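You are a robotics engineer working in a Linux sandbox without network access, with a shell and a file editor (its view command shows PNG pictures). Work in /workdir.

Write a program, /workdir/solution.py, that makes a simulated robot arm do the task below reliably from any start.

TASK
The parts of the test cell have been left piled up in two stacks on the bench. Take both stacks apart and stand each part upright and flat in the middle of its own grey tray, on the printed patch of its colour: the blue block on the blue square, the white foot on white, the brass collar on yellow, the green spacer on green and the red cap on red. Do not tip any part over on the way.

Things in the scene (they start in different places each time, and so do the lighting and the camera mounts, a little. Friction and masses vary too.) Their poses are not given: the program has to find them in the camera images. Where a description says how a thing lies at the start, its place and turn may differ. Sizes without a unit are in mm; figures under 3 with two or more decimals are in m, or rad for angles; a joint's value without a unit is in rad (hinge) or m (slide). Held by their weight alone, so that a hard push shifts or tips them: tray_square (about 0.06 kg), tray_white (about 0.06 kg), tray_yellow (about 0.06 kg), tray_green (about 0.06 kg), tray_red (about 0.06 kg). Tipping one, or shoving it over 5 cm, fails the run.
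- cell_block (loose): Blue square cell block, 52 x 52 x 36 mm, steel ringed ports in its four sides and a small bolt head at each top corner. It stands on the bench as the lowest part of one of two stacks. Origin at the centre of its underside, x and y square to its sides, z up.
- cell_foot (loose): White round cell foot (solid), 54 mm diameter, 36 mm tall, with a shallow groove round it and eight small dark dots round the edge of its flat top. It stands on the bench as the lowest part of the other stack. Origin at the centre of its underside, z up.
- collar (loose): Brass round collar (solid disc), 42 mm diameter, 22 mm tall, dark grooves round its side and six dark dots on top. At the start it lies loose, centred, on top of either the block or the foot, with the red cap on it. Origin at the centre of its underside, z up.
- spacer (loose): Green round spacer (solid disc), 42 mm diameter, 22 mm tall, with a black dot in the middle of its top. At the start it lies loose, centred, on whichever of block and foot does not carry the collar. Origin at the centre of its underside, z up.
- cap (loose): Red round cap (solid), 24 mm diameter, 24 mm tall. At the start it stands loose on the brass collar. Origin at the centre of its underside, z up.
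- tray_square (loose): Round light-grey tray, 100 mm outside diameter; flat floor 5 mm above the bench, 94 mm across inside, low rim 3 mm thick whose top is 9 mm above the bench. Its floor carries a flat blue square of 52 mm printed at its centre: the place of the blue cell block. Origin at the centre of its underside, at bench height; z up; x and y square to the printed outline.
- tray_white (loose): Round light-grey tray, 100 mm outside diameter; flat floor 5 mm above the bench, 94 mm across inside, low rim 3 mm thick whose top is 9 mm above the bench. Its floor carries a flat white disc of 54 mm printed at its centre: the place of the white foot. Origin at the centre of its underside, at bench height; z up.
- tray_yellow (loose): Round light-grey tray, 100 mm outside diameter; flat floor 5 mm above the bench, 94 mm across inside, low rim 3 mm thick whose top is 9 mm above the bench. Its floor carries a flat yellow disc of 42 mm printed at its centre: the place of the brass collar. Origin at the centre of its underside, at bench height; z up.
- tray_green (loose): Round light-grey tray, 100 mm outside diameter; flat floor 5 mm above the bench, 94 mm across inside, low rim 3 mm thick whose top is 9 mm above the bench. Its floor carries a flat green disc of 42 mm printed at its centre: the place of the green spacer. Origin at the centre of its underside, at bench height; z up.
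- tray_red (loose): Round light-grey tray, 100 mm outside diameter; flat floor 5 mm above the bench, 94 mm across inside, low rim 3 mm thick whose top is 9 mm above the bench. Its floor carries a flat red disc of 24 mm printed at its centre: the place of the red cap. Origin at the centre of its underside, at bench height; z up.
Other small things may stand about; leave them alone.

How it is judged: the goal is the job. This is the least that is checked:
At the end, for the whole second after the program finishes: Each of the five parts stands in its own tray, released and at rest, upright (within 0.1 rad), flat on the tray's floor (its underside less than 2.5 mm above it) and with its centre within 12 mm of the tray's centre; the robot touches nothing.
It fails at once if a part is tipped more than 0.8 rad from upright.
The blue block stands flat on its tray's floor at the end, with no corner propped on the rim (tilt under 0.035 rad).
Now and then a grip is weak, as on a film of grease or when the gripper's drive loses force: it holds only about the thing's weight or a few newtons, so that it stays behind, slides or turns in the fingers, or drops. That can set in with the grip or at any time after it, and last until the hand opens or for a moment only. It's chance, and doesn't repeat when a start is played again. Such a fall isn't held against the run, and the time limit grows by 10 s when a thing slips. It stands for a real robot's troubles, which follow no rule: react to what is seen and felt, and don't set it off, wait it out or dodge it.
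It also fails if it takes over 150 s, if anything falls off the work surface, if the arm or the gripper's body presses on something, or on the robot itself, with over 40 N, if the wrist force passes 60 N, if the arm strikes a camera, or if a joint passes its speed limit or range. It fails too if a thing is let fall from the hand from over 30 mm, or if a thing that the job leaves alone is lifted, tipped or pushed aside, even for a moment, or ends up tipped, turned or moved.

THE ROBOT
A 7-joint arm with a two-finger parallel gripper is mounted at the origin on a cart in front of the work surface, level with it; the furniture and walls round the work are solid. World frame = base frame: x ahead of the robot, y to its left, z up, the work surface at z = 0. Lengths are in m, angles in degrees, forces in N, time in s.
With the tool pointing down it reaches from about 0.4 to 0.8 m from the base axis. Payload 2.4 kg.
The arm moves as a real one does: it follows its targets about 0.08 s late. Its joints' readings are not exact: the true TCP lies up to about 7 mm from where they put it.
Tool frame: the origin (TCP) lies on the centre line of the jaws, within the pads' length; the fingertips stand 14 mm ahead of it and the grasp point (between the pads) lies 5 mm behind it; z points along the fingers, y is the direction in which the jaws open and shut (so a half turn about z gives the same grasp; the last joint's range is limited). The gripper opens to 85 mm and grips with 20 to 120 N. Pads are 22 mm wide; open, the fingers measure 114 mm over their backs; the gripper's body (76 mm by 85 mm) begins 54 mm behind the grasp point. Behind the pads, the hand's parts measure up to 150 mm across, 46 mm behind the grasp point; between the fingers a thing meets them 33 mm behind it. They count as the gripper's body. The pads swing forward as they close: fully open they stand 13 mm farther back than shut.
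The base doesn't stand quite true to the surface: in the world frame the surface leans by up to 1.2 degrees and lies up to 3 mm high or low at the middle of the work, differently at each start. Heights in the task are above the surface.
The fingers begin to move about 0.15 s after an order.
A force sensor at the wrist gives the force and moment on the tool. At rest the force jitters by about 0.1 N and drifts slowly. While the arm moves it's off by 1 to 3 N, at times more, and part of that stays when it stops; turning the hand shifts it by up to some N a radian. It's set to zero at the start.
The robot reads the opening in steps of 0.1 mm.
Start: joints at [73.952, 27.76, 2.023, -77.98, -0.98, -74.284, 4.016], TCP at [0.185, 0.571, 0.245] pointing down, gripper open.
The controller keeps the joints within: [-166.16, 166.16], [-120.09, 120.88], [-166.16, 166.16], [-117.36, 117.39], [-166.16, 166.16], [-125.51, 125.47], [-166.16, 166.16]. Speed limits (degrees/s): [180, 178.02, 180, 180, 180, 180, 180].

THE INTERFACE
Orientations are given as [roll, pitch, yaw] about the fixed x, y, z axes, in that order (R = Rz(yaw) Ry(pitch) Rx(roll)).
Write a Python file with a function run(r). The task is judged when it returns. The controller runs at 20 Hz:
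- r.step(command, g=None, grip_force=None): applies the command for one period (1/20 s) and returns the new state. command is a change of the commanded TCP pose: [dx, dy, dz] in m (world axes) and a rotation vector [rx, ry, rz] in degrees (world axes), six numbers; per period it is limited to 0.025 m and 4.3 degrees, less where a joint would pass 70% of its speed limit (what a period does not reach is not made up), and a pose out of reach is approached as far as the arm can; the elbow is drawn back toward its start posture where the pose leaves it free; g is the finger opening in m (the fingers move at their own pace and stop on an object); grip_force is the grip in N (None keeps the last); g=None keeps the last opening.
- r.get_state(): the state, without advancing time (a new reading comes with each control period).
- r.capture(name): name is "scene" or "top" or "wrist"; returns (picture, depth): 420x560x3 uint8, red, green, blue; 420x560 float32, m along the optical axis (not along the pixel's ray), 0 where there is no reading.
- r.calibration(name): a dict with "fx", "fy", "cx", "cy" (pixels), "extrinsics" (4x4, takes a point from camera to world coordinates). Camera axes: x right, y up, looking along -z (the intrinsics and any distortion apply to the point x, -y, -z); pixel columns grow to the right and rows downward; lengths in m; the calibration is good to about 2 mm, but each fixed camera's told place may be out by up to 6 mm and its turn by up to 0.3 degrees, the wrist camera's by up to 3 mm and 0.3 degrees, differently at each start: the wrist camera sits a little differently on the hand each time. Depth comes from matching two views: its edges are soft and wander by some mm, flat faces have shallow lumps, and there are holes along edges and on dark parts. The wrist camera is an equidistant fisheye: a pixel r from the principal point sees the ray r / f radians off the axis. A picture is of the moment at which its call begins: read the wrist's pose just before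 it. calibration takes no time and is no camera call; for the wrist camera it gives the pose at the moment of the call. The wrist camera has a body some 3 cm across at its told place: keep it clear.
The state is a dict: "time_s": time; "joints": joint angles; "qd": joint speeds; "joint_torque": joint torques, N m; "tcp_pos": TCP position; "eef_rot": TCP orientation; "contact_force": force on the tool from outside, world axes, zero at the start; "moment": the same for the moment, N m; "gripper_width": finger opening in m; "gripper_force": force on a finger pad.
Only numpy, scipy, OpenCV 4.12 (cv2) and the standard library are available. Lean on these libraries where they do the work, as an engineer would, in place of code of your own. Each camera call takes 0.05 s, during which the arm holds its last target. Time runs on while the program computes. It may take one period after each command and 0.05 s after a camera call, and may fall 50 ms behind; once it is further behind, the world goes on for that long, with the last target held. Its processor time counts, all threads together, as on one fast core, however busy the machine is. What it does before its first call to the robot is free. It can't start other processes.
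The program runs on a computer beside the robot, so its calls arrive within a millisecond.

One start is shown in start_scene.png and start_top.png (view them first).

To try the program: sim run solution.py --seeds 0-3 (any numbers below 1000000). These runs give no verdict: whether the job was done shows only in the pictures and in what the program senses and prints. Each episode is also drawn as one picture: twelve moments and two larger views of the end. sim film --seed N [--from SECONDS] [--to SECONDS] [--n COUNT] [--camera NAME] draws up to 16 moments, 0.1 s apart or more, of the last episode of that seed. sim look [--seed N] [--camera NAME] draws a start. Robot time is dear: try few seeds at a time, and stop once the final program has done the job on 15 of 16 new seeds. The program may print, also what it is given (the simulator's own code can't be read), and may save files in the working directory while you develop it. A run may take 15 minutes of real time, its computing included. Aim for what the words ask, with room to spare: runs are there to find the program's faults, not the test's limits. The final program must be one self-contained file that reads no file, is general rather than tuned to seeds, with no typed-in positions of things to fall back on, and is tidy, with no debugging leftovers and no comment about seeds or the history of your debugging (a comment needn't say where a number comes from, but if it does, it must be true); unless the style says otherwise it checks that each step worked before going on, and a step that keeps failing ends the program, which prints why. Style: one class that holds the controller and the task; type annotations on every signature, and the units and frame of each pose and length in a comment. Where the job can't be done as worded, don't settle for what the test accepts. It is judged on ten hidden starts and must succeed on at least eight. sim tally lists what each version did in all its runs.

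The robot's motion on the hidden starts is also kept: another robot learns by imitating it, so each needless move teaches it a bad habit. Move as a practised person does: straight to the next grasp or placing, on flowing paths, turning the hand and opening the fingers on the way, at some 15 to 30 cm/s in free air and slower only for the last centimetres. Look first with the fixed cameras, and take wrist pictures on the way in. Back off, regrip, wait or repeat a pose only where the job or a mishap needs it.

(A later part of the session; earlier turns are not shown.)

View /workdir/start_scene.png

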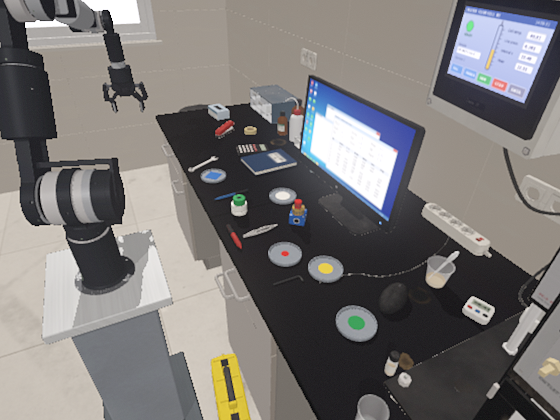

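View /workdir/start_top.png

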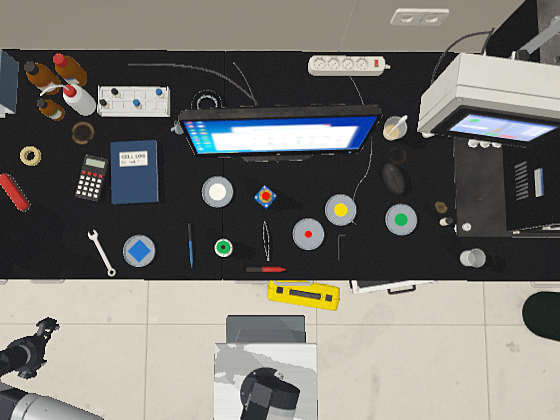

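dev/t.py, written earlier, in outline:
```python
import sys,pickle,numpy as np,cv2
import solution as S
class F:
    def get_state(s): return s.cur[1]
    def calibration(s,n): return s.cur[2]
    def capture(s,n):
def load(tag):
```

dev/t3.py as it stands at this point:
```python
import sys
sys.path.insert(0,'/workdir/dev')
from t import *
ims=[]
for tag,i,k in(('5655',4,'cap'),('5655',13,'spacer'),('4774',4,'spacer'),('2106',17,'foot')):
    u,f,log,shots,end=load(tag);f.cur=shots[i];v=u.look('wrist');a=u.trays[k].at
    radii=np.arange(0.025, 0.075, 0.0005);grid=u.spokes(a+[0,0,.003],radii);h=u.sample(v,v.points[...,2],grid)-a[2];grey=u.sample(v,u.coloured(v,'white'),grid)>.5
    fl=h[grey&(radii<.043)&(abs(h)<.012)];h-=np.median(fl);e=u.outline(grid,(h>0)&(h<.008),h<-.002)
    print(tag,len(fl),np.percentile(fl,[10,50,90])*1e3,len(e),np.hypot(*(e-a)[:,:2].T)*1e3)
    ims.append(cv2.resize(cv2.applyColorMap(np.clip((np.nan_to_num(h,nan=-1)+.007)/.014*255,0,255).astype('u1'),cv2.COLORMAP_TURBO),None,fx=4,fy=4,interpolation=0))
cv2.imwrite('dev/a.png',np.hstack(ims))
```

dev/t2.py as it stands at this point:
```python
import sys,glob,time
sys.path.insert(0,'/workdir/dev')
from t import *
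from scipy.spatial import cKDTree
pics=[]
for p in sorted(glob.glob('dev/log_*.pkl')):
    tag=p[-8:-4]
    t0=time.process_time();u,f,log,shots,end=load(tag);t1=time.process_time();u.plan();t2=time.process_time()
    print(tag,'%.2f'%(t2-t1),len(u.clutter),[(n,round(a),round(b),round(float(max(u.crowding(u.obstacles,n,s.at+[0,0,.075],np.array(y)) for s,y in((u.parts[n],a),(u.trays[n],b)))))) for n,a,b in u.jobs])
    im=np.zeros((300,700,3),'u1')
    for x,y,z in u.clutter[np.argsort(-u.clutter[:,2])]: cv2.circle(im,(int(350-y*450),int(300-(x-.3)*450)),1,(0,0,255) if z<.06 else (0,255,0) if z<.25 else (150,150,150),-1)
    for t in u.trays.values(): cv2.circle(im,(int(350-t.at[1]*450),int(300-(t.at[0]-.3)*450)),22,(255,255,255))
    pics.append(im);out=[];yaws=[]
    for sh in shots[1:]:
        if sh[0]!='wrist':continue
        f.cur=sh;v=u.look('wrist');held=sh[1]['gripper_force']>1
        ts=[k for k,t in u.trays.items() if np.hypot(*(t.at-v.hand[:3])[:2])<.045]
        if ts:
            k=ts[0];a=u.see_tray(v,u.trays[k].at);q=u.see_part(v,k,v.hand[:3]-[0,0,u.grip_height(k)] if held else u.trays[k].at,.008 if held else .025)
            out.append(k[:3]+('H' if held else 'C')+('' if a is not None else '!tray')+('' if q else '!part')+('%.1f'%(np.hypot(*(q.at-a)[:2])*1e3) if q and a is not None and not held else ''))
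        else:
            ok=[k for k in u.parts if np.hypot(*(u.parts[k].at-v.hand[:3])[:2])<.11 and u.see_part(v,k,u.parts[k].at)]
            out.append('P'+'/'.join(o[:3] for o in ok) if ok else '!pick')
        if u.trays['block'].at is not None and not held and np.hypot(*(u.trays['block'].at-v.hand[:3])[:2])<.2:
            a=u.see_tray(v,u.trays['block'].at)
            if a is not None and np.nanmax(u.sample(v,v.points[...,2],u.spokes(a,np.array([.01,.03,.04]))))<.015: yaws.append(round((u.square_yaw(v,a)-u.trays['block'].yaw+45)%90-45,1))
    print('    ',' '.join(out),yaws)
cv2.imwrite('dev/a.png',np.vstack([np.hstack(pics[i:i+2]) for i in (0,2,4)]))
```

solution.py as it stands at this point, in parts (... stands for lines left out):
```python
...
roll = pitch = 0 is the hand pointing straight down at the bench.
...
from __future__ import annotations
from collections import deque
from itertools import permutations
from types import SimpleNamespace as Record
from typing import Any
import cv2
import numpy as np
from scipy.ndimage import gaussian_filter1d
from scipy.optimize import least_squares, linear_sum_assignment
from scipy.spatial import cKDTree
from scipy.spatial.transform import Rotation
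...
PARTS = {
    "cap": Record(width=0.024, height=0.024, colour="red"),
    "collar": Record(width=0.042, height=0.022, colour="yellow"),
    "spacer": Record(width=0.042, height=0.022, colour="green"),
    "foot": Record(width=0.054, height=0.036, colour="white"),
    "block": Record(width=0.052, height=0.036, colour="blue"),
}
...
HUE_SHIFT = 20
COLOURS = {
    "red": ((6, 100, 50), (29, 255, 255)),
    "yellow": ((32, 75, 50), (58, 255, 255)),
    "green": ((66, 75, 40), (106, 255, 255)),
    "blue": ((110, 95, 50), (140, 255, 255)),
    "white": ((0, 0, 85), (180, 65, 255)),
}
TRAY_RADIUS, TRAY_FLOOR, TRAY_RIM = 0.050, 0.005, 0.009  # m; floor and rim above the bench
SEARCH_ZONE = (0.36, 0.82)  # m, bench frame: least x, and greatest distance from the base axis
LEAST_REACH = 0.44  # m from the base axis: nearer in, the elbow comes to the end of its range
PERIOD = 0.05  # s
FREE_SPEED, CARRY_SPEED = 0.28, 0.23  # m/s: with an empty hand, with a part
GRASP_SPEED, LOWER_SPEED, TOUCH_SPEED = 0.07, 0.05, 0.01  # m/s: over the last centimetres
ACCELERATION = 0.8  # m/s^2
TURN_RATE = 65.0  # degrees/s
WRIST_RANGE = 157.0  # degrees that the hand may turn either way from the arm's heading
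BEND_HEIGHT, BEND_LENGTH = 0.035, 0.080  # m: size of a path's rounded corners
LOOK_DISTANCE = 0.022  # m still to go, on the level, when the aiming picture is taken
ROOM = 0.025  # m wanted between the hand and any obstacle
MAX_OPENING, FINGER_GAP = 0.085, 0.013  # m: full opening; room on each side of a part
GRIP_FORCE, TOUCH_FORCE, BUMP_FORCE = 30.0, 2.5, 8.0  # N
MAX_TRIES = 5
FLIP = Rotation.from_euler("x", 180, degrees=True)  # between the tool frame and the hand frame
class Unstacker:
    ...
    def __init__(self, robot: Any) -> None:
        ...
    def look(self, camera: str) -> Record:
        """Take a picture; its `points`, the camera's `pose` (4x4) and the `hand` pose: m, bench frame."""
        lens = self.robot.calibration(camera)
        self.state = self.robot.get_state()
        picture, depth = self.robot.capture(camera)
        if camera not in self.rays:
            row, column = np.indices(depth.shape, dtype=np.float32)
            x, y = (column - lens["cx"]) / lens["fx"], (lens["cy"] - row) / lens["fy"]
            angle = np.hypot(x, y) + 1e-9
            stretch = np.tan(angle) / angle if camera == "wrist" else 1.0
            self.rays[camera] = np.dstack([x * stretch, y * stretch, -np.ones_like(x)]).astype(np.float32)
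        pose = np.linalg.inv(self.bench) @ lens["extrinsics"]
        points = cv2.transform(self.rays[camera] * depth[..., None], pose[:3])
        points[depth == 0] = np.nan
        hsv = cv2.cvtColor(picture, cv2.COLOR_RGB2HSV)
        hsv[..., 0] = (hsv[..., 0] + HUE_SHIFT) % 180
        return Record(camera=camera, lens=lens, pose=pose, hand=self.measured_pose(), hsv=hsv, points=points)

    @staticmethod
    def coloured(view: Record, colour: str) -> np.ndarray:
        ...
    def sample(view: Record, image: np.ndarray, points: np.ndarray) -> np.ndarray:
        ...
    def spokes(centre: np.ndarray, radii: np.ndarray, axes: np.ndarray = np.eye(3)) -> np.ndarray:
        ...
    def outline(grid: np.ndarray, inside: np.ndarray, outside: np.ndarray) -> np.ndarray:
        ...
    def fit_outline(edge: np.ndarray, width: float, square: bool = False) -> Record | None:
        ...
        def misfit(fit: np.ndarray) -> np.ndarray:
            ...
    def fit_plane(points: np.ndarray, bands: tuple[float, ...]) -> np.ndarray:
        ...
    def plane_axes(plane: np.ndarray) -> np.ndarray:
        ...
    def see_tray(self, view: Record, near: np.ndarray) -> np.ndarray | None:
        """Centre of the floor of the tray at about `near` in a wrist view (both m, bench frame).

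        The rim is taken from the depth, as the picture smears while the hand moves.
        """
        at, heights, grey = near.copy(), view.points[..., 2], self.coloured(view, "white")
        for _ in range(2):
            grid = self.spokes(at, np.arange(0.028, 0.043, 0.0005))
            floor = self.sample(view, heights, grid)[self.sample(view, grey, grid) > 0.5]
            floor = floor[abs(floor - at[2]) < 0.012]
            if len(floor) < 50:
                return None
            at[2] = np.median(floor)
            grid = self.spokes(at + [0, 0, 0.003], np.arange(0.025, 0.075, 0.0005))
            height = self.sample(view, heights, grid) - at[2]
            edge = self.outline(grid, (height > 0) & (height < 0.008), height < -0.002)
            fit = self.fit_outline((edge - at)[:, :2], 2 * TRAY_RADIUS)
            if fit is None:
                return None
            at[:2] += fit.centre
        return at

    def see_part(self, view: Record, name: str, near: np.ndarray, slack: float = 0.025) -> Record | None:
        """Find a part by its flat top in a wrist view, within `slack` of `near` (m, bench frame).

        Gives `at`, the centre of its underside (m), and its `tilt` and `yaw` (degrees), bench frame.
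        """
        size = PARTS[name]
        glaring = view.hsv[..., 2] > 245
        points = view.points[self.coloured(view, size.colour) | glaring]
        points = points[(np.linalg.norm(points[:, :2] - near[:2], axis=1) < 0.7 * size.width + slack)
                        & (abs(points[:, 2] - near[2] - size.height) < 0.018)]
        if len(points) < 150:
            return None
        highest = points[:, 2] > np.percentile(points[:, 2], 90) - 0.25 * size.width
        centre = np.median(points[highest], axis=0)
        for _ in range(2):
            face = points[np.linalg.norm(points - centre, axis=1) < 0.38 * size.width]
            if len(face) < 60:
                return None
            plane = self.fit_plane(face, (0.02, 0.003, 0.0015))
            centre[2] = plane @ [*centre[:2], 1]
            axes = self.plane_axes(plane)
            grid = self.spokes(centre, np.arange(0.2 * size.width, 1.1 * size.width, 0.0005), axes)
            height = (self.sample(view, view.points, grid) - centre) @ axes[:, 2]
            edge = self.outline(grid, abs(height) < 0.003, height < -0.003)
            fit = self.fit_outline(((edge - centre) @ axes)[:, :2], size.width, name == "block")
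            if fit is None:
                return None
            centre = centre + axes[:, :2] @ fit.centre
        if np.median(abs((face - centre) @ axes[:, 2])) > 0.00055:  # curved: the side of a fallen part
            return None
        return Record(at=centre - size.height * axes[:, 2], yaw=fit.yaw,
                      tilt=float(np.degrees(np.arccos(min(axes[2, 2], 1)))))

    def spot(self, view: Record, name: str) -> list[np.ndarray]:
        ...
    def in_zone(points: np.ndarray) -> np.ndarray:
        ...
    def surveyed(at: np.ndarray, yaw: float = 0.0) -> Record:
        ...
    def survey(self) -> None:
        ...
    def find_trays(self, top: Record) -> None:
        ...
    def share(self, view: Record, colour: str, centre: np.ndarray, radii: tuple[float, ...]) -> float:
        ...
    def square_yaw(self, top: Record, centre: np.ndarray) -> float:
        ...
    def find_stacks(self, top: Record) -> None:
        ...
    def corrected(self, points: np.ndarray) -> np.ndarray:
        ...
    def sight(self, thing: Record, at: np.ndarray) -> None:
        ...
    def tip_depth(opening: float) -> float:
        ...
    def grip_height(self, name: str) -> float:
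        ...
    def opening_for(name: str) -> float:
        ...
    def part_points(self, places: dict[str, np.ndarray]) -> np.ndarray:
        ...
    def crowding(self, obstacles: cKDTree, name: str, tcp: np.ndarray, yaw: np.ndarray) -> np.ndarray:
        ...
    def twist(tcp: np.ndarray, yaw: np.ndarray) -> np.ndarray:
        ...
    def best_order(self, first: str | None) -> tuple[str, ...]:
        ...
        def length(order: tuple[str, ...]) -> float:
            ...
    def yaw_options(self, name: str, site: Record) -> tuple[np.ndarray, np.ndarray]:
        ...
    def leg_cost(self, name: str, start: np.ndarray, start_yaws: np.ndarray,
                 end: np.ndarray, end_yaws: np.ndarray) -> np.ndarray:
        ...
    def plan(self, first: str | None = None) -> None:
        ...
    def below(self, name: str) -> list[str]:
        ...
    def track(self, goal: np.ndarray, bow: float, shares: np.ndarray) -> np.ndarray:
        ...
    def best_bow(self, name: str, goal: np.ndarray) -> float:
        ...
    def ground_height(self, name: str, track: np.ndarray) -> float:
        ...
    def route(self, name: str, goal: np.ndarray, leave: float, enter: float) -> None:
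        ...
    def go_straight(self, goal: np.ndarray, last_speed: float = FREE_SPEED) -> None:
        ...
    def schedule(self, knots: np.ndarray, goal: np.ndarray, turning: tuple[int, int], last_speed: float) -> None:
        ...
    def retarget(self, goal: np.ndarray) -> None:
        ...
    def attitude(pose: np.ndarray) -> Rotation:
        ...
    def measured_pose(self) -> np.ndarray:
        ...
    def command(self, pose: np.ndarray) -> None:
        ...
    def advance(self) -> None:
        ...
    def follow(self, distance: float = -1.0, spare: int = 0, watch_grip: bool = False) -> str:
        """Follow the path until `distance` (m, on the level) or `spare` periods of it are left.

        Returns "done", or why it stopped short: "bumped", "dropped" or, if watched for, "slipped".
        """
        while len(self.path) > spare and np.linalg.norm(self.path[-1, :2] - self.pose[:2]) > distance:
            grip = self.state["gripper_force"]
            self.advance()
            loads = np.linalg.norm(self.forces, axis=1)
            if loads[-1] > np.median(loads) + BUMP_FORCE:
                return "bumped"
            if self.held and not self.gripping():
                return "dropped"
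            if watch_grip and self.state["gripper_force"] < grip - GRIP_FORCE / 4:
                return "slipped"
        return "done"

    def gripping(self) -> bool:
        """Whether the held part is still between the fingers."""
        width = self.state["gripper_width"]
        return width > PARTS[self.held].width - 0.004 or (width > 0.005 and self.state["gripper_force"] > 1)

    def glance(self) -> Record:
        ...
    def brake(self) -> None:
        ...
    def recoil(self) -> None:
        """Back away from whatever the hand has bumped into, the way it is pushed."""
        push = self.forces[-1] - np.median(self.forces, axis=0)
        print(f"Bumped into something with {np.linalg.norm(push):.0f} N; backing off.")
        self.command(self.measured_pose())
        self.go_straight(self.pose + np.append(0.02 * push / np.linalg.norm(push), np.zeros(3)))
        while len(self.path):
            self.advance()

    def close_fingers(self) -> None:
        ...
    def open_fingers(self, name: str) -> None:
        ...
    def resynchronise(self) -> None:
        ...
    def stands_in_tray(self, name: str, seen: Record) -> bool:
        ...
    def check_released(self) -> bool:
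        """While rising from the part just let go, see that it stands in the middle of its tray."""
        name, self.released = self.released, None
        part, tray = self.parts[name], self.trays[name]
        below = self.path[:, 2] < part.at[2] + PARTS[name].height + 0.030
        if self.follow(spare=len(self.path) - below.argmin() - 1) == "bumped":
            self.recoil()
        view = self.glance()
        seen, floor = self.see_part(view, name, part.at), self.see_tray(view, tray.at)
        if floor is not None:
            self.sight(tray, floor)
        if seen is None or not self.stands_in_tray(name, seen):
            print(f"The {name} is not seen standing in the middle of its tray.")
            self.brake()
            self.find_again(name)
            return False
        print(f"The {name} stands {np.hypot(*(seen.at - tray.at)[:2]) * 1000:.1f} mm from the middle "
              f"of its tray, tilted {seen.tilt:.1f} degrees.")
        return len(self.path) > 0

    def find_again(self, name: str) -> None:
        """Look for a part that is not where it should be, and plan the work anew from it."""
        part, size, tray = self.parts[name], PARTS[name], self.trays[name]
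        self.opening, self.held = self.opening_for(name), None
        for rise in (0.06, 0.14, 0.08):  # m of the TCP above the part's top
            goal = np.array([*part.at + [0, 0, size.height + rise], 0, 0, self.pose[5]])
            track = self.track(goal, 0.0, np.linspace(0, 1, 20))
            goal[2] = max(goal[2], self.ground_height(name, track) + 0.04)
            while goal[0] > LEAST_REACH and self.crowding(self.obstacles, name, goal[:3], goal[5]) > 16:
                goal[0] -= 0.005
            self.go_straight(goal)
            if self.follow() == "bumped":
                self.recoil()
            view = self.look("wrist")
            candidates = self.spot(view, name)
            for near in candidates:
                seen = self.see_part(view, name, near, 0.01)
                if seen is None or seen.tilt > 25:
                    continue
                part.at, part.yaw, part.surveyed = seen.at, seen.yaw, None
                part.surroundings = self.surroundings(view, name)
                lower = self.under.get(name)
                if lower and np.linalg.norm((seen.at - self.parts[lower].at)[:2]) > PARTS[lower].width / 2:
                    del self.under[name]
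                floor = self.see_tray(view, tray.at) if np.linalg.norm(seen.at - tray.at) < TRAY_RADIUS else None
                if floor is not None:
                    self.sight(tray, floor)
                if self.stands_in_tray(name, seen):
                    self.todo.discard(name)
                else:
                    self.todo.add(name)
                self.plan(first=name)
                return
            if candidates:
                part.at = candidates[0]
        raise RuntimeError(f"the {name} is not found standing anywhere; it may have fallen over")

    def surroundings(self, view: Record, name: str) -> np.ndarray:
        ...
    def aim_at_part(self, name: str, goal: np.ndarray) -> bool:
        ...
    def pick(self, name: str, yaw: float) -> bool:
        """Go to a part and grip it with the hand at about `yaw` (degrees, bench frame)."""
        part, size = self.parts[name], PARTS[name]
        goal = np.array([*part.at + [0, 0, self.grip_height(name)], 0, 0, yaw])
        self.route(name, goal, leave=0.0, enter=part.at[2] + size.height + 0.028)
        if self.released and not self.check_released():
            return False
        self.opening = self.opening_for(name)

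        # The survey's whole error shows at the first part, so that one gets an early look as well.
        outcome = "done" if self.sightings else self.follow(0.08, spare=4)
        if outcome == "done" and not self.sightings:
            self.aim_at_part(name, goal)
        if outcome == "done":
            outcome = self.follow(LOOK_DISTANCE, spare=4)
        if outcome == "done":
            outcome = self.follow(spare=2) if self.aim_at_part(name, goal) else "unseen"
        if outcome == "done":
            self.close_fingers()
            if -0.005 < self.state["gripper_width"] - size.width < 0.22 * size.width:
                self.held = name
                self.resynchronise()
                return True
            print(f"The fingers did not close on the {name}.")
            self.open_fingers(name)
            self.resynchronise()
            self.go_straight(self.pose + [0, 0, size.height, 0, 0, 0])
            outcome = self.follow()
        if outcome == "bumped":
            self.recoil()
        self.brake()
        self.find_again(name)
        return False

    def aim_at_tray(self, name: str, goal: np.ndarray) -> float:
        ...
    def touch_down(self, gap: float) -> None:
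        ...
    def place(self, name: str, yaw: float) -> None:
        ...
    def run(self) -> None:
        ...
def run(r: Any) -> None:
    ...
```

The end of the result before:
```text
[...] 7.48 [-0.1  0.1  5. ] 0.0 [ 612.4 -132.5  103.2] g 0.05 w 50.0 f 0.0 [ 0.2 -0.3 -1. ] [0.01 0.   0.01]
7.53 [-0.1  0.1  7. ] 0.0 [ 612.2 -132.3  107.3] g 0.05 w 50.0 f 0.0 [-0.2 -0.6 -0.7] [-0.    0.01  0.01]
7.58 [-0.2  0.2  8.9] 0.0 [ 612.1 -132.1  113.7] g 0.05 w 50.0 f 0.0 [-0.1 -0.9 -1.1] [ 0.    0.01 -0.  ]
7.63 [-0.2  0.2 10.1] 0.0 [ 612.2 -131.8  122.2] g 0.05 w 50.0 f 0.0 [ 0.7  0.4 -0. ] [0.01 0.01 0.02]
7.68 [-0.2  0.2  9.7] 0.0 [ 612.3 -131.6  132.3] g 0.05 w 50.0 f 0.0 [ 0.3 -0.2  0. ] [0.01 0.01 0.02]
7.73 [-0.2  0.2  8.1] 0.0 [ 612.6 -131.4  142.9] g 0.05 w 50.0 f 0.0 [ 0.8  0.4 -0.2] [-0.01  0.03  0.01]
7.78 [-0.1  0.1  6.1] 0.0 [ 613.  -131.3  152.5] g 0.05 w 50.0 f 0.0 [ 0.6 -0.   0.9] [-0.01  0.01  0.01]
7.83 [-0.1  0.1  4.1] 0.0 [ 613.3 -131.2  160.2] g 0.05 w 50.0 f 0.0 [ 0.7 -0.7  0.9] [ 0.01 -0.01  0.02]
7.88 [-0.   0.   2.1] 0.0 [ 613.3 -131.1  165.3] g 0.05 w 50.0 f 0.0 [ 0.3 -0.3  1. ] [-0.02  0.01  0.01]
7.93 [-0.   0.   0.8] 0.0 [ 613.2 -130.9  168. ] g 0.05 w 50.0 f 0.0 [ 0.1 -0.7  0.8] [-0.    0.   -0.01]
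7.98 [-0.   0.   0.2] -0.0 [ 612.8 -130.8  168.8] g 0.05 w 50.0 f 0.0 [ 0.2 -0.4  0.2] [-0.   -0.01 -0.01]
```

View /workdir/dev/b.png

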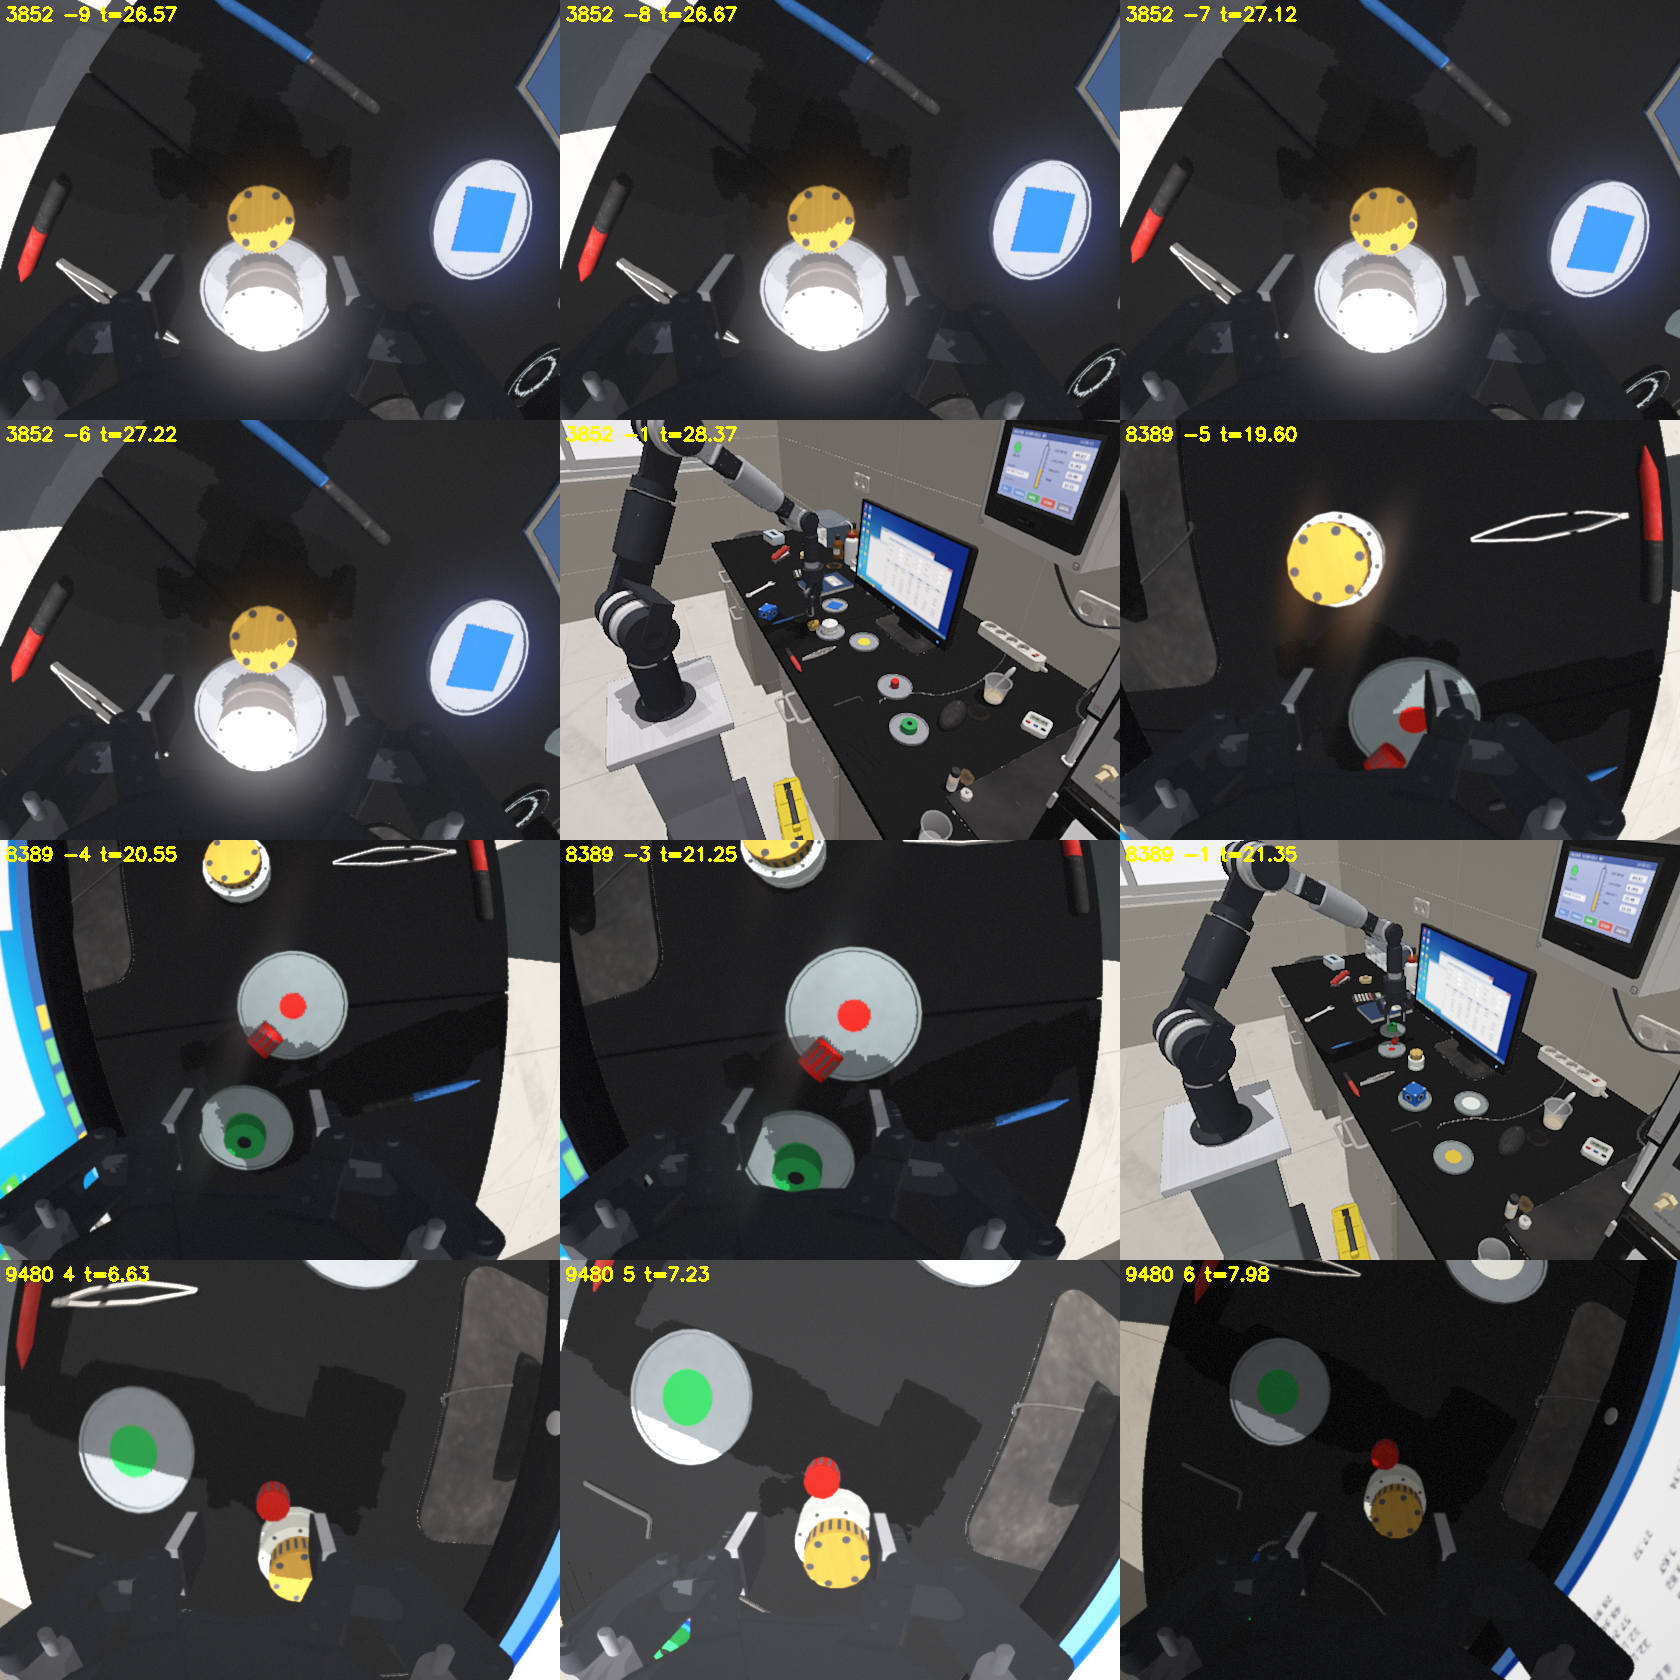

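```bash
cd /workdir; python3 - <<'E'
s=open('solution.py').read()
s=s.replace('''        hsv[..., 0] = (hsv[..., 0] + HUE_SHIFT) % 180
''','''        hsv[..., 0] = (hsv[..., 0] + HUE_SHIFT) % 180
        bench = hsv[::4, ::4, 2][abs(points[::4, ::4, 2]) < 0.015]
        if bench.size:  # brighten a picture that the camera has underexposed
            hsv[..., 2] = cv2.convertScaleAbs(hsv[..., 2], alpha=np.clip(28 / (np.median(bench) + 1), 1, 4))
''')
s=s.replace('''        at, heights, grey = near.copy(), view.points[..., 2], self.coloured(view, "white")
        for _ in range(2):
            grid = self.spokes(at, np.arange(0.028, 0.043, 0.0005))
            floor = self.sample(view, heights, grid)[self.sample(view, grey, grid) > 0.5]
''','''        at, heights = near.copy(), view.points[..., 2]
        for _ in range(2):
            floor = self.sample(view, heights, self.spokes(at, np.arange(0.015, 0.043, 0.0005)))
''')
s=s.replace('''        glaring = view.hsv[..., 2] > 245
        points = view.points[self.coloured(view, size.colour) | glaring]
        points = points[(np.linalg.norm(points[:, :2] - near[:2], axis=1) < 0.7 * size.width + slack)
                        & (abs(points[:, 2] - near[2] - size.height) < 0.018)]
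        if len(points) < 150:
            return None
        highest = points[:, 2] > np.percentile(points[:, 2], 90) - 0.25 * size.width
        centre = np.median(points[highest], axis=0)
''','''        reach = np.array([0.7 * size.width + slack] * 2 + [0.018])
        summit = near + [0, 0, size.height]
        around = cv2.inRange(view.points, summit - reach, summit + reach) > 0
        points, own = view.points[around], view.points[around & self.coloured(view, size.colour)]
        if len(own) < 150:
            return None
        centre = np.median(own[own[:, 2] > np.percentile(own[:, 2], 90) - 0.25 * size.width], axis=0)
''')
s=s.replace('''            loads = np.linalg.norm(self.forces, axis=1)
            if loads[-1] > np.median(loads) + BUMP_FORCE:
                return "bumped"
''','''            if self.bumped():
                return "bumped"
''').replace('''    def gripping(self)''','''    def bumped(self) -> bool:
        """Whether the force on the hand has just risen as it does on contact."""
        loads = np.linalg.norm(self.forces, axis=1)
        return bool(loads[-1] > loads.min() + BUMP_FORCE)

    def gripping(self)''')
s=s.replace('''                self.brake()
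                self.go_straight(goal, LOWER_SPEED)
''','''                self.brake()
                if self.bumped():
                    outcome = "bumped"
                    break
                self.go_straight(goal, LOWER_SPEED)
''')
s=s.replace("push = self.forces[-1] - np.median(self.forces, axis=0)","push = self.forces[-1] - min(self.forces, key=np.linalg.norm)  # N, world frame")
open('solution.py','w').write(s)
E
cat > dev/t4.py <<'E'
import sys,glob,time
sys.path.insert(0,'/workdir/dev')
from t import *
fo=S.Unstacker.fit_outline;last=[]
def spy(e,w,sq=False):
    r=fo(e,w,sq)
    q=None
    if r:
        o=(e-r.centre)@[1,1j]*np.exp(-1j*np.radians(r.yaw));q=round(np.mean(abs((np.maximum(abs(o.real),abs(o.imag)) if sq else abs(o))-w/2)<.0025),2).item()
    last.append((len(e),q));return r
S.Unstacker.fit_outline=staticmethod(spy)
W={22.5:'cap',40.7:None,52.8:'foot',51.5:'block'}
for p in sorted(glob.glob('dev/log_*.pkl')):
    tag=p[-8:-4];u,f,log,shots,end=load(tag)
    for i,sh in enumerate(shots):
        if sh[1]['gripper_force']>1:
            f.cur=sh;v=u.look('wrist');k=min(u.trays,key=lambda k:np.hypot(*(u.trays[k].at-v.hand[:3])[:2]))
            last.clear();t=time.process_time();n=v.hand[:3]-[0,0,u.grip_height(k)];q=u.see_part(v,k,n,.008);a=u.see_tray(v,u.trays[k].at);t=time.process_time()-t
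            if k=='block' or not q or a is None or min(x[1] for x in last)<.8: print(tag,i,k,last,q and ((q.at-n)*1e3,round(q.tilt,1)),a is not None,round(t,3))
u,f,log,shots,end=load('3852');f.cur=shots[-4];print(u.see_part(u.look('wrist'),'collar',np.array([.515,.144,.012])))
u,f,log,shots,end=load('9480')
for i in(4,5,6): f.cur=shots[i];v=u.look('wrist');print(u.see_part(v,'cap',np.array([.615,-.131,.004])),u.spot(v,'foot'))
u,f,log,shots,end=load('8389')
for i in(-1,-2): f.cur=shots[i];v=u.look('wrist');print([u.see_part(v,'cap',c,.01) for c in u.spot(v,'cap')])
E
OMP_NUM_THREADS=1 OPENBLAS_NUM_THREADS=1 python3 dev/t4.py
```

```text
0211 9 block [(94, 0.87), (92, 0.87), (81, 0.94), (76, 0.92)] (array([-1.8, -0.8, -0.5]), 0.4) True 0.019
2106 6 block [(90, 0.87), (89, 0.87), (66, 0.88), (71, 0.87)] (array([ 1.1, -1.4, -0.9]), 0.4) True 0.022
3602 15 block [(90, 0.88), (90, 0.88), (64, 0.84), (63, 0.87)] (array([ 2.7, -0.4, -0.7]), 0.8) True 0.023
5049 15 block [(92, 0.87), (89, 0.87), (76, 0.93), (79, 0.92)] (array([ 0.6, -0.1, -1.6]), 0.4) True 0.021
5212 25 block [(89, 0.85), (89, 0.83), (78, 0.97), (83, 0.99)] (array([-0.1, -0.7,  0.3]), 0.5) True 0.022
5212 26 block [(97, 0.93), (99, 0.9), (92, 0.96), (96, 0.96)] (array([ 7.7,  6.7, -7.3]), 0.2) True 0.023
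5212 30 block [(93, 0.86), (93, 0.84), (86, 0.83), (80, 0.85)] (array([-1. ,  1.6,  0. ]), 0.6) True 0.024
6746 6 block [(88, None), (71, 0.86), (75, 0.88)] None True 0.02
8389 10 block [(88, 0.88), (83, 0.82), (84, 0.98), (86, 0.95)] (array([ 1.1, -0.3, -1.2]), 10.1) True 0.022
9378 12 block [(90, 0.87), (90, 0.88), (63, 0.87), (65, 0.85)] (array([-1.7, -0.1, -4.3]), 0.5) True 0.022
9480 28 block [(83, None), (82, 0.98), (81, 0.96)] None True 0.02
namespace(at=array([0.5, 0.1, 0. ]), yaw=330.00002007919437, tilt=15.827198221247997)
namespace(at=array([ 0.6, -0.1,  0. ]), yaw=425.0000218030931, tilt=0.8888090903911207) [array([ 0.6, -0.1,  0. ], dtype=float32)]
namespace(at=array([ 0.6, -0.1,  0. ]), yaw=0.0003403286505531579, tilt=0.534731947577401) [array([ 0.6, -0.1,  0. ], dtype=float32)]
namespace(at=array([ 0.6, -0.1,  0. ]), yaw=-384.9999868465674, tilt=1.2554269358766552) [array([ 0.6, -0.1,  0. ], dtype=float32)]
[None]
[None, None]
```

```bash
cd /workdir; cat > dev/t5.py <<'E'
import sys
sys.path.insert(0,'/workdir/dev')
from t import *
fo=S.Unstacker.fit_outline;last=[]
def spy(e,w,sq=False): last.append(e);return fo(e,w,sq)
S.Unstacker.fit_outline=staticmethod(spy)
ims=[]
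for tag,i in(('6746',6),('9480',28),('8389',10)):
    u,f,log,shots,end=load(tag);f.cur=shots[i];v=u.look('wrist');last.clear();u.see_part(v,'block',v.hand[:3]-[0,0,u.grip_height('block')],.008)
    im=np.zeros((420,560,3),'u1');cv2.circle(im,(280,210),3,(0,0,255))
    for x,y in last[0]: cv2.circle(im,(int(280+x*4000),int(210-y*4000)),2,(255,255,255))
    ims.append(np.vstack([shots[i][3][0][...,::-1],im]))
cv2.imwrite('dev/a.png',np.hstack(ims))
E
python3 dev/t5.py
```

View /workdir/dev/a.png

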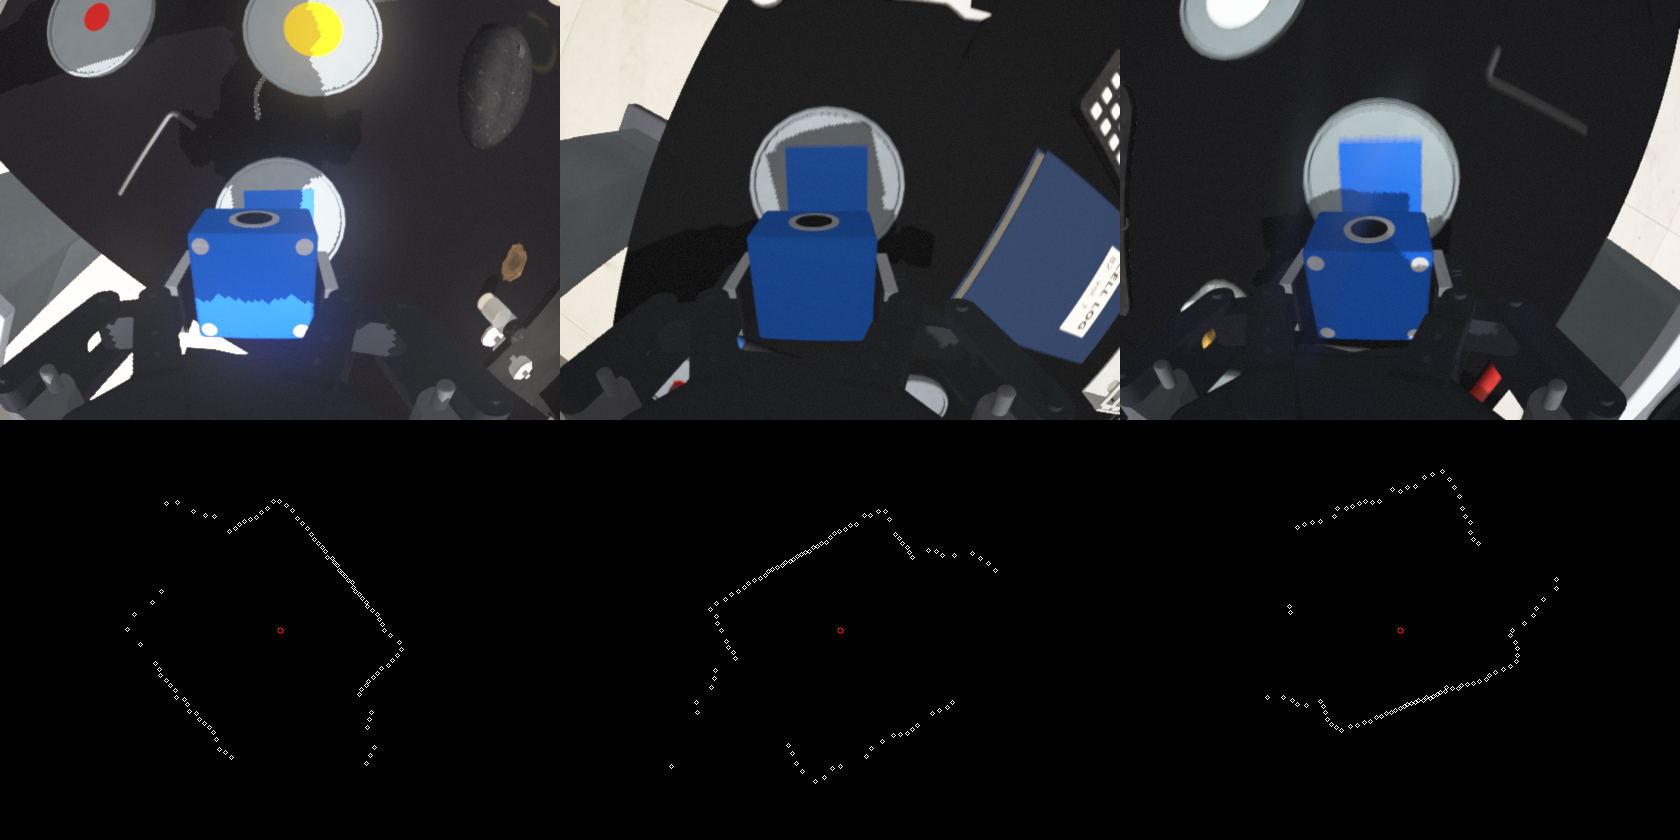

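```bash
cd /workdir; python3 - <<'E'
s=open('solution.py').read()
s=s.replace('''        points, own = view.points[around], view.points[around & self.coloured(view, size.colour)]
''','''        colour = self.coloured(view, size.colour)
        points, own = view.points[around], view.points[around & colour]
''').replace('''            edge = self.outline(grid, abs(height) < 0.003, height < -0.003)
''','''            not_finger = self.sample(view, colour | (view.hsv[..., 2] > 245), grid) > 0.5
            edge = self.outline(grid, not_finger & (abs(height) < 0.003), height < -0.003)
''')
s=s.replace('''        return Record(at=centre - size.height * axes[:, 2], yaw=fit.yaw,
                      tilt=float(np.degrees(np.arccos(min(axes[2, 2], 1)))))
''','''        return Record(at=centre - size.height * axes[:, 2], axes=axes, yaw=fit.yaw,
                      tilt=float(np.degrees(np.arccos(min(axes[2, 2], 1)))))

    def upside_down(self, view: Record, name: str, seen: Record) -> bool:
        """Whether the upper face of a part lacks the dots or bolt heads of its top; the cap has none."""
        size = PARTS[name]
        x, y = np.mgrid[-1:1:90j, -1:1:90j]
        level = 0.455 * size.width * (x + 1j * y) * np.exp(1j * np.radians(seen.yaw))  # m, part's frame
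        grid = seen.at + np.dstack([level.real, level.imag, np.full(x.shape, size.height)]) @ seen.axes.T
        paint = self.sample(view, view.hsv[..., 2 if name == "foot" else 1], grid)
        paint = paint[np.isfinite(paint) & ((np.hypot(x, y) < 1) | (name == "block"))]
        self.dbg = np.mean(paint < 0.7 * np.percentile(paint, 25))
        return name != "cap" and bool(np.mean(paint < 0.7 * np.percentile(paint, 25)) < 0.002)
''').replace("Gives `at`, the centre of its underside (m), and its `tilt` and `yaw` (degrees), bench frame.","Gives `at`, the centre of its underside (m), its `axes`, `tilt` and `yaw` (degrees); bench frame.")
s=s.replace('''                    continue
                part.at, part.yaw''','''                    continue
                if self.upside_down(view, name, seen):
                    raise RuntimeError(f"the {name} has landed upside down")
                part.at, part.yaw''')
open('solution.py','w').write(s)
E
OMP_NUM_THREADS=1 OPENBLAS_NUM_THREADS=1 python3 dev/t4.py; cat > dev/t6.py <<'E'
import sys,glob
sys.path.insert(0,'/workdir/dev')
from t import *
R={k:[] for k in S.PARTS};T={k:[] for k in S.PARTS}
for p in sorted(glob.glob('dev/log_*.pkl')):
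    tag=p[-8:-4];u,f,log,shots,end=load(tag)
    for i,sh in enumerate(shots[1:],1):
        if sh[1]['gripper_force']>1: continue
        f.cur=sh;v=u.look('wrist')
        for k in S.PARTS:
            u.parts[k].at=v.hand[:3]
            for c in u.spot(v,k)[:1]:
                if np.hypot(*(c-v.hand[:3])[:2])>.06: continue
                q=u.see_part(v,k,c,.01)
                if q: u.upside_down(v,k,q);R[k].append((round(float(u.dbg),3),tag,i));T[k].append(q.tilt)
for k in R: print(k,len(R[k]),sorted(R[k])[:9],np.median([r[0] for r in R[k]]),'tilt',np.percentile(T[k],[50,90,100]))
E
python3 dev/t6.py
```

```text
0211 9 block [(82, 1.0), (80, 1.0), (81, 0.94), (76, 0.92)] (array([-1.8, -0.8, -0.5]), 0.4) True 0.025
2106 6 block [(76, 1.0), (76, 1.0), (66, 0.88), (71, 0.87)] (array([ 1. , -1.3, -0.9]), 0.4) True 0.022
3602 15 block [(78, 1.0), (75, 1.0), (64, 0.84), (63, 0.87)] (array([ 2.7, -0.4, -0.7]), 0.8) True 0.021
5049 15 block [(80, 1.0), (77, 1.0), (76, 0.93), (79, 0.92)] (array([ 0.6, -0.1, -1.6]), 0.4) True 0.018
5212 25 block [(75, 1.0), (73, 1.0), (78, 0.97), (83, 0.99)] (array([-0.1, -0.7,  0.3]), 0.5) True 0.02
5212 26 block [(89, 1.0), (87, 1.0), (92, 0.96), (96, 0.96)] (array([ 7.5,  6.9, -7.3]), 0.2) True 0.021
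5212 30 block [(80, 1.0), (78, 1.0), (86, 0.83), (80, 0.85)] (array([-0.8,  1.7,  0. ]), 0.6) True 0.022
6746 6 block [(77, 1.0), (74, 1.0), (71, 0.86), (75, 0.88)] (array([ 1.2, -1.1, -0.3]), 0.4) True 0.024
8389 10 block [(73, 1.0), (66, 1.0), (84, 0.98), (86, 0.95)] (array([ 1.2, -0.3, -1.2]), 10.1) True 0.024
9378 12 block [(78, 1.0), (79, 1.0), (63, 0.87), (65, 0.85)] (array([-1.7, -0.1, -4.3]), 0.5) True 0.026
9480 28 block [(69, 1.0), (72, 1.0), (82, 0.98), (81, 0.96)] (array([ 1.9, -0.1, -0.3]), 0.5) True 0.025
namespace(at=array([0.5, 0.1, 0. ]), axes=array([[ 1. ,  0. , -0.2],
       [ 0. ,  1. ,  0.2],
       [ 0.2, -0.2,  1. ]]), yaw=330.00002007919437, tilt=15.827198221247997)
namespace(at=array([ 0.6, -0.1,  0. ]), axes=array([[ 1., -0., -0.],
       [-0.,  1., -0.],
       [ 0.,  0.,  1.]]), yaw=425.0000665256482, tilt=0.8633656126392412) [array([ 0.6, -0.1,  0. ], dtype=float32)]
namespace(at=array([ 0.6, -0.1,  0. ]), axes=array([[ 1.,  0.,  0.],
       [ 0.,  1., -0.],
       [-0.,  0.,  1.]]), yaw=0.0003403286505531579, tilt=0.534731947577401) [array([ 0.6, -0.1,  0. ], dtype=float32)]
namespace(at=array([ 0.6, -0.1,  0. ]), axes=array([[ 1., -0., -0.],
       [-0.,  1., -0.],
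       [ 0.,  0.,  1.]]), yaw=-89.99990835908922, tilt=1.2554269358766552) [array([ 0.6, -0.1,  0. ], dtype=float32)]
[None]
[None, None]
cap 21 [(0.0, '2106', 10), (0.0, '3602', 4), (0.0, '3852', 3), (0.0, '3852', 4), (0.0, '3852', 6), (0.0, '5049', 7), (0.0, '5212', 7), (0.0, '5212', 10), (0.0, '5212', 11)] 0.0 tilt [0.7 1.2 1.5]
collar 35 [(0.024, '9378', 8), (0.035, '9378', 10), (0.047, '0211', 7), (0.058, '6746', 13), (0.067, '6746', 11), (0.07, '0211', 5), (0.078, '9480', 16), (0.079, '5212', 16), (0.08, '5212', 15)] 0.085 tilt [ 0.6 15.8 15.9]
spacer 29 [(0.016, '2106', 1), (0.085, '8389', 2), (0.093, '0211', 11), (0.094, '8389', 6), (0.095, '0211', 13), (0.1, '9378', 4), (0.104, '9378', 2), (0.105, '8389', 3), (0.108, '8389', 4)] 0.12 tilt [ 0.7  1.5 14.7]
foot 31 [(0.0, '3852', 25), (0.0, '3852', 26), (0.001, '0211', 14), (0.001, '3852', 20), (0.001, '3852', 21), (0.001, '3852', 22), (0.001, '3852', 23), (0.001, '3852', 24), (0.002, '3852', 18)] 0.008 tilt [0.5 0.7 0.9]
block 24 [(0.0, '9480', 27), (0.0, '9480', 29), (0.068, '8389', 8), (0.068, '9378', 13), (0.07, '8389', 9), (0.071, '6746', 7), (0.072, '5212', 24), (0.072, '5212', 31), (0.072, '9480', 25)] 0.074 tilt [0.6 1.  9.9]
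```

```bash
cd /workdir; python3 - <<'E'
s=open('solution.py').read()
a=s.index('        """Whether the upper face of a part lacks');b=s.index("    def spot(")
s=s[:a]+'''        """Whether the upper face of a part lacks the dots or bolt heads of its top.

        The cap has no such marks and glare can hide the foot's, so those two are given the benefit of the doubt.
        """
        if name in ("cap", "foot"):
            return False
        size = PARTS[name]
        x, y = np.mgrid[-1:1:90j, -1:1:90j]
        level = 0.45 * size.width * (x + 1j * y) * np.exp(1j * np.radians(seen.yaw))  # m, in the face's plane
        grid = seen.at + np.dstack([level.real, level.imag, np.full(x.shape, size.height)]) @ seen.axes.T
        saturation = self.sample(view, view.hsv[..., 1], grid)[(np.hypot(x, y) < 1) | (name == "block")]
        return bool(np.mean(saturation < 0.7 * np.percentile(saturation, 25)) < 0.003)

'''+s[b:]
open('solution.py','w').write(s)
E
rm dev/log_*; cat solution.py dev/wrap_tail.py dev/inj.py > dev/wi.py; (sim run dev/wi.py --seeds 16; sim run dev/wi.py --seeds 20-22) | grep -v -E "WEAK|drawn"
```

```text
seed 16: ran (8.02 s, 0.07 s of it while the program computed)
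  peaks (forces smoothed over 0.04 s; joint_speed as a share of its limit): {'wrist_N': 9.64, 'joint_speed': 0.25}
  printed:
      INJECT cap [0.49  0.037 0.124] 4.03
    The cap has slipped out of the fingers.
    Stopped: the cap is not found standing anywhere; it may have fallen over.
    log 3852
    moving force max 2.4 at 2.83 j4 106.2 j7 88.4
1 run
seed 20: ran (9.43 s, 0.13 s of it while the program computed)
  peaks (forces smoothed over 0.04 s; joint_speed as a share of its limit): {'wrist_N': 2.75, 'joint_speed': 0.41}
  printed:
      INJECT cap [ 0.498 -0.348  0.093] 5.38
    The cap has slipped out of the fingers.
    Stopped: the cap is not found standing anywhere; it may have fallen over.
    log 2559
    moving force max 2.8 at 3.78 j4 111.2 j7 70.3
seed 21: ran (8.85 s, 0.1 s of it while the program computed)
  peaks (forces smoothed over 0.04 s; joint_speed as a share of its limit): {'wrist_N': 5.78, 'joint_speed': 0.37}
  printed:
      INJECT cap [0.591 0.107 0.1  ] 4.7
    The cap has slipped out of the fingers.
    Stopped: the cap is not found standing anywhere; it may have fallen over.
    log 2721
    moving force max 2.6 at 2.80 j4 104.6 j7 145.0
seed 22: ran (8.81 s, 0.11 s of it while the program computed)
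  peaks (forces smoothed over 0.04 s; joint_speed as a share of its limit): {'wrist_N': 7.77, 'joint_speed': 0.21}
  printed:
      INJECT cap [0.447 0.027 0.108] 4.51
    The cap has slipped out of the fingers.
    Stopped: the cap is not found standing anywhere; it may have fallen over.
    log 0498
    moving force max 2.0 at 1.56 j4 111.1 j7 98.7
3 run
```

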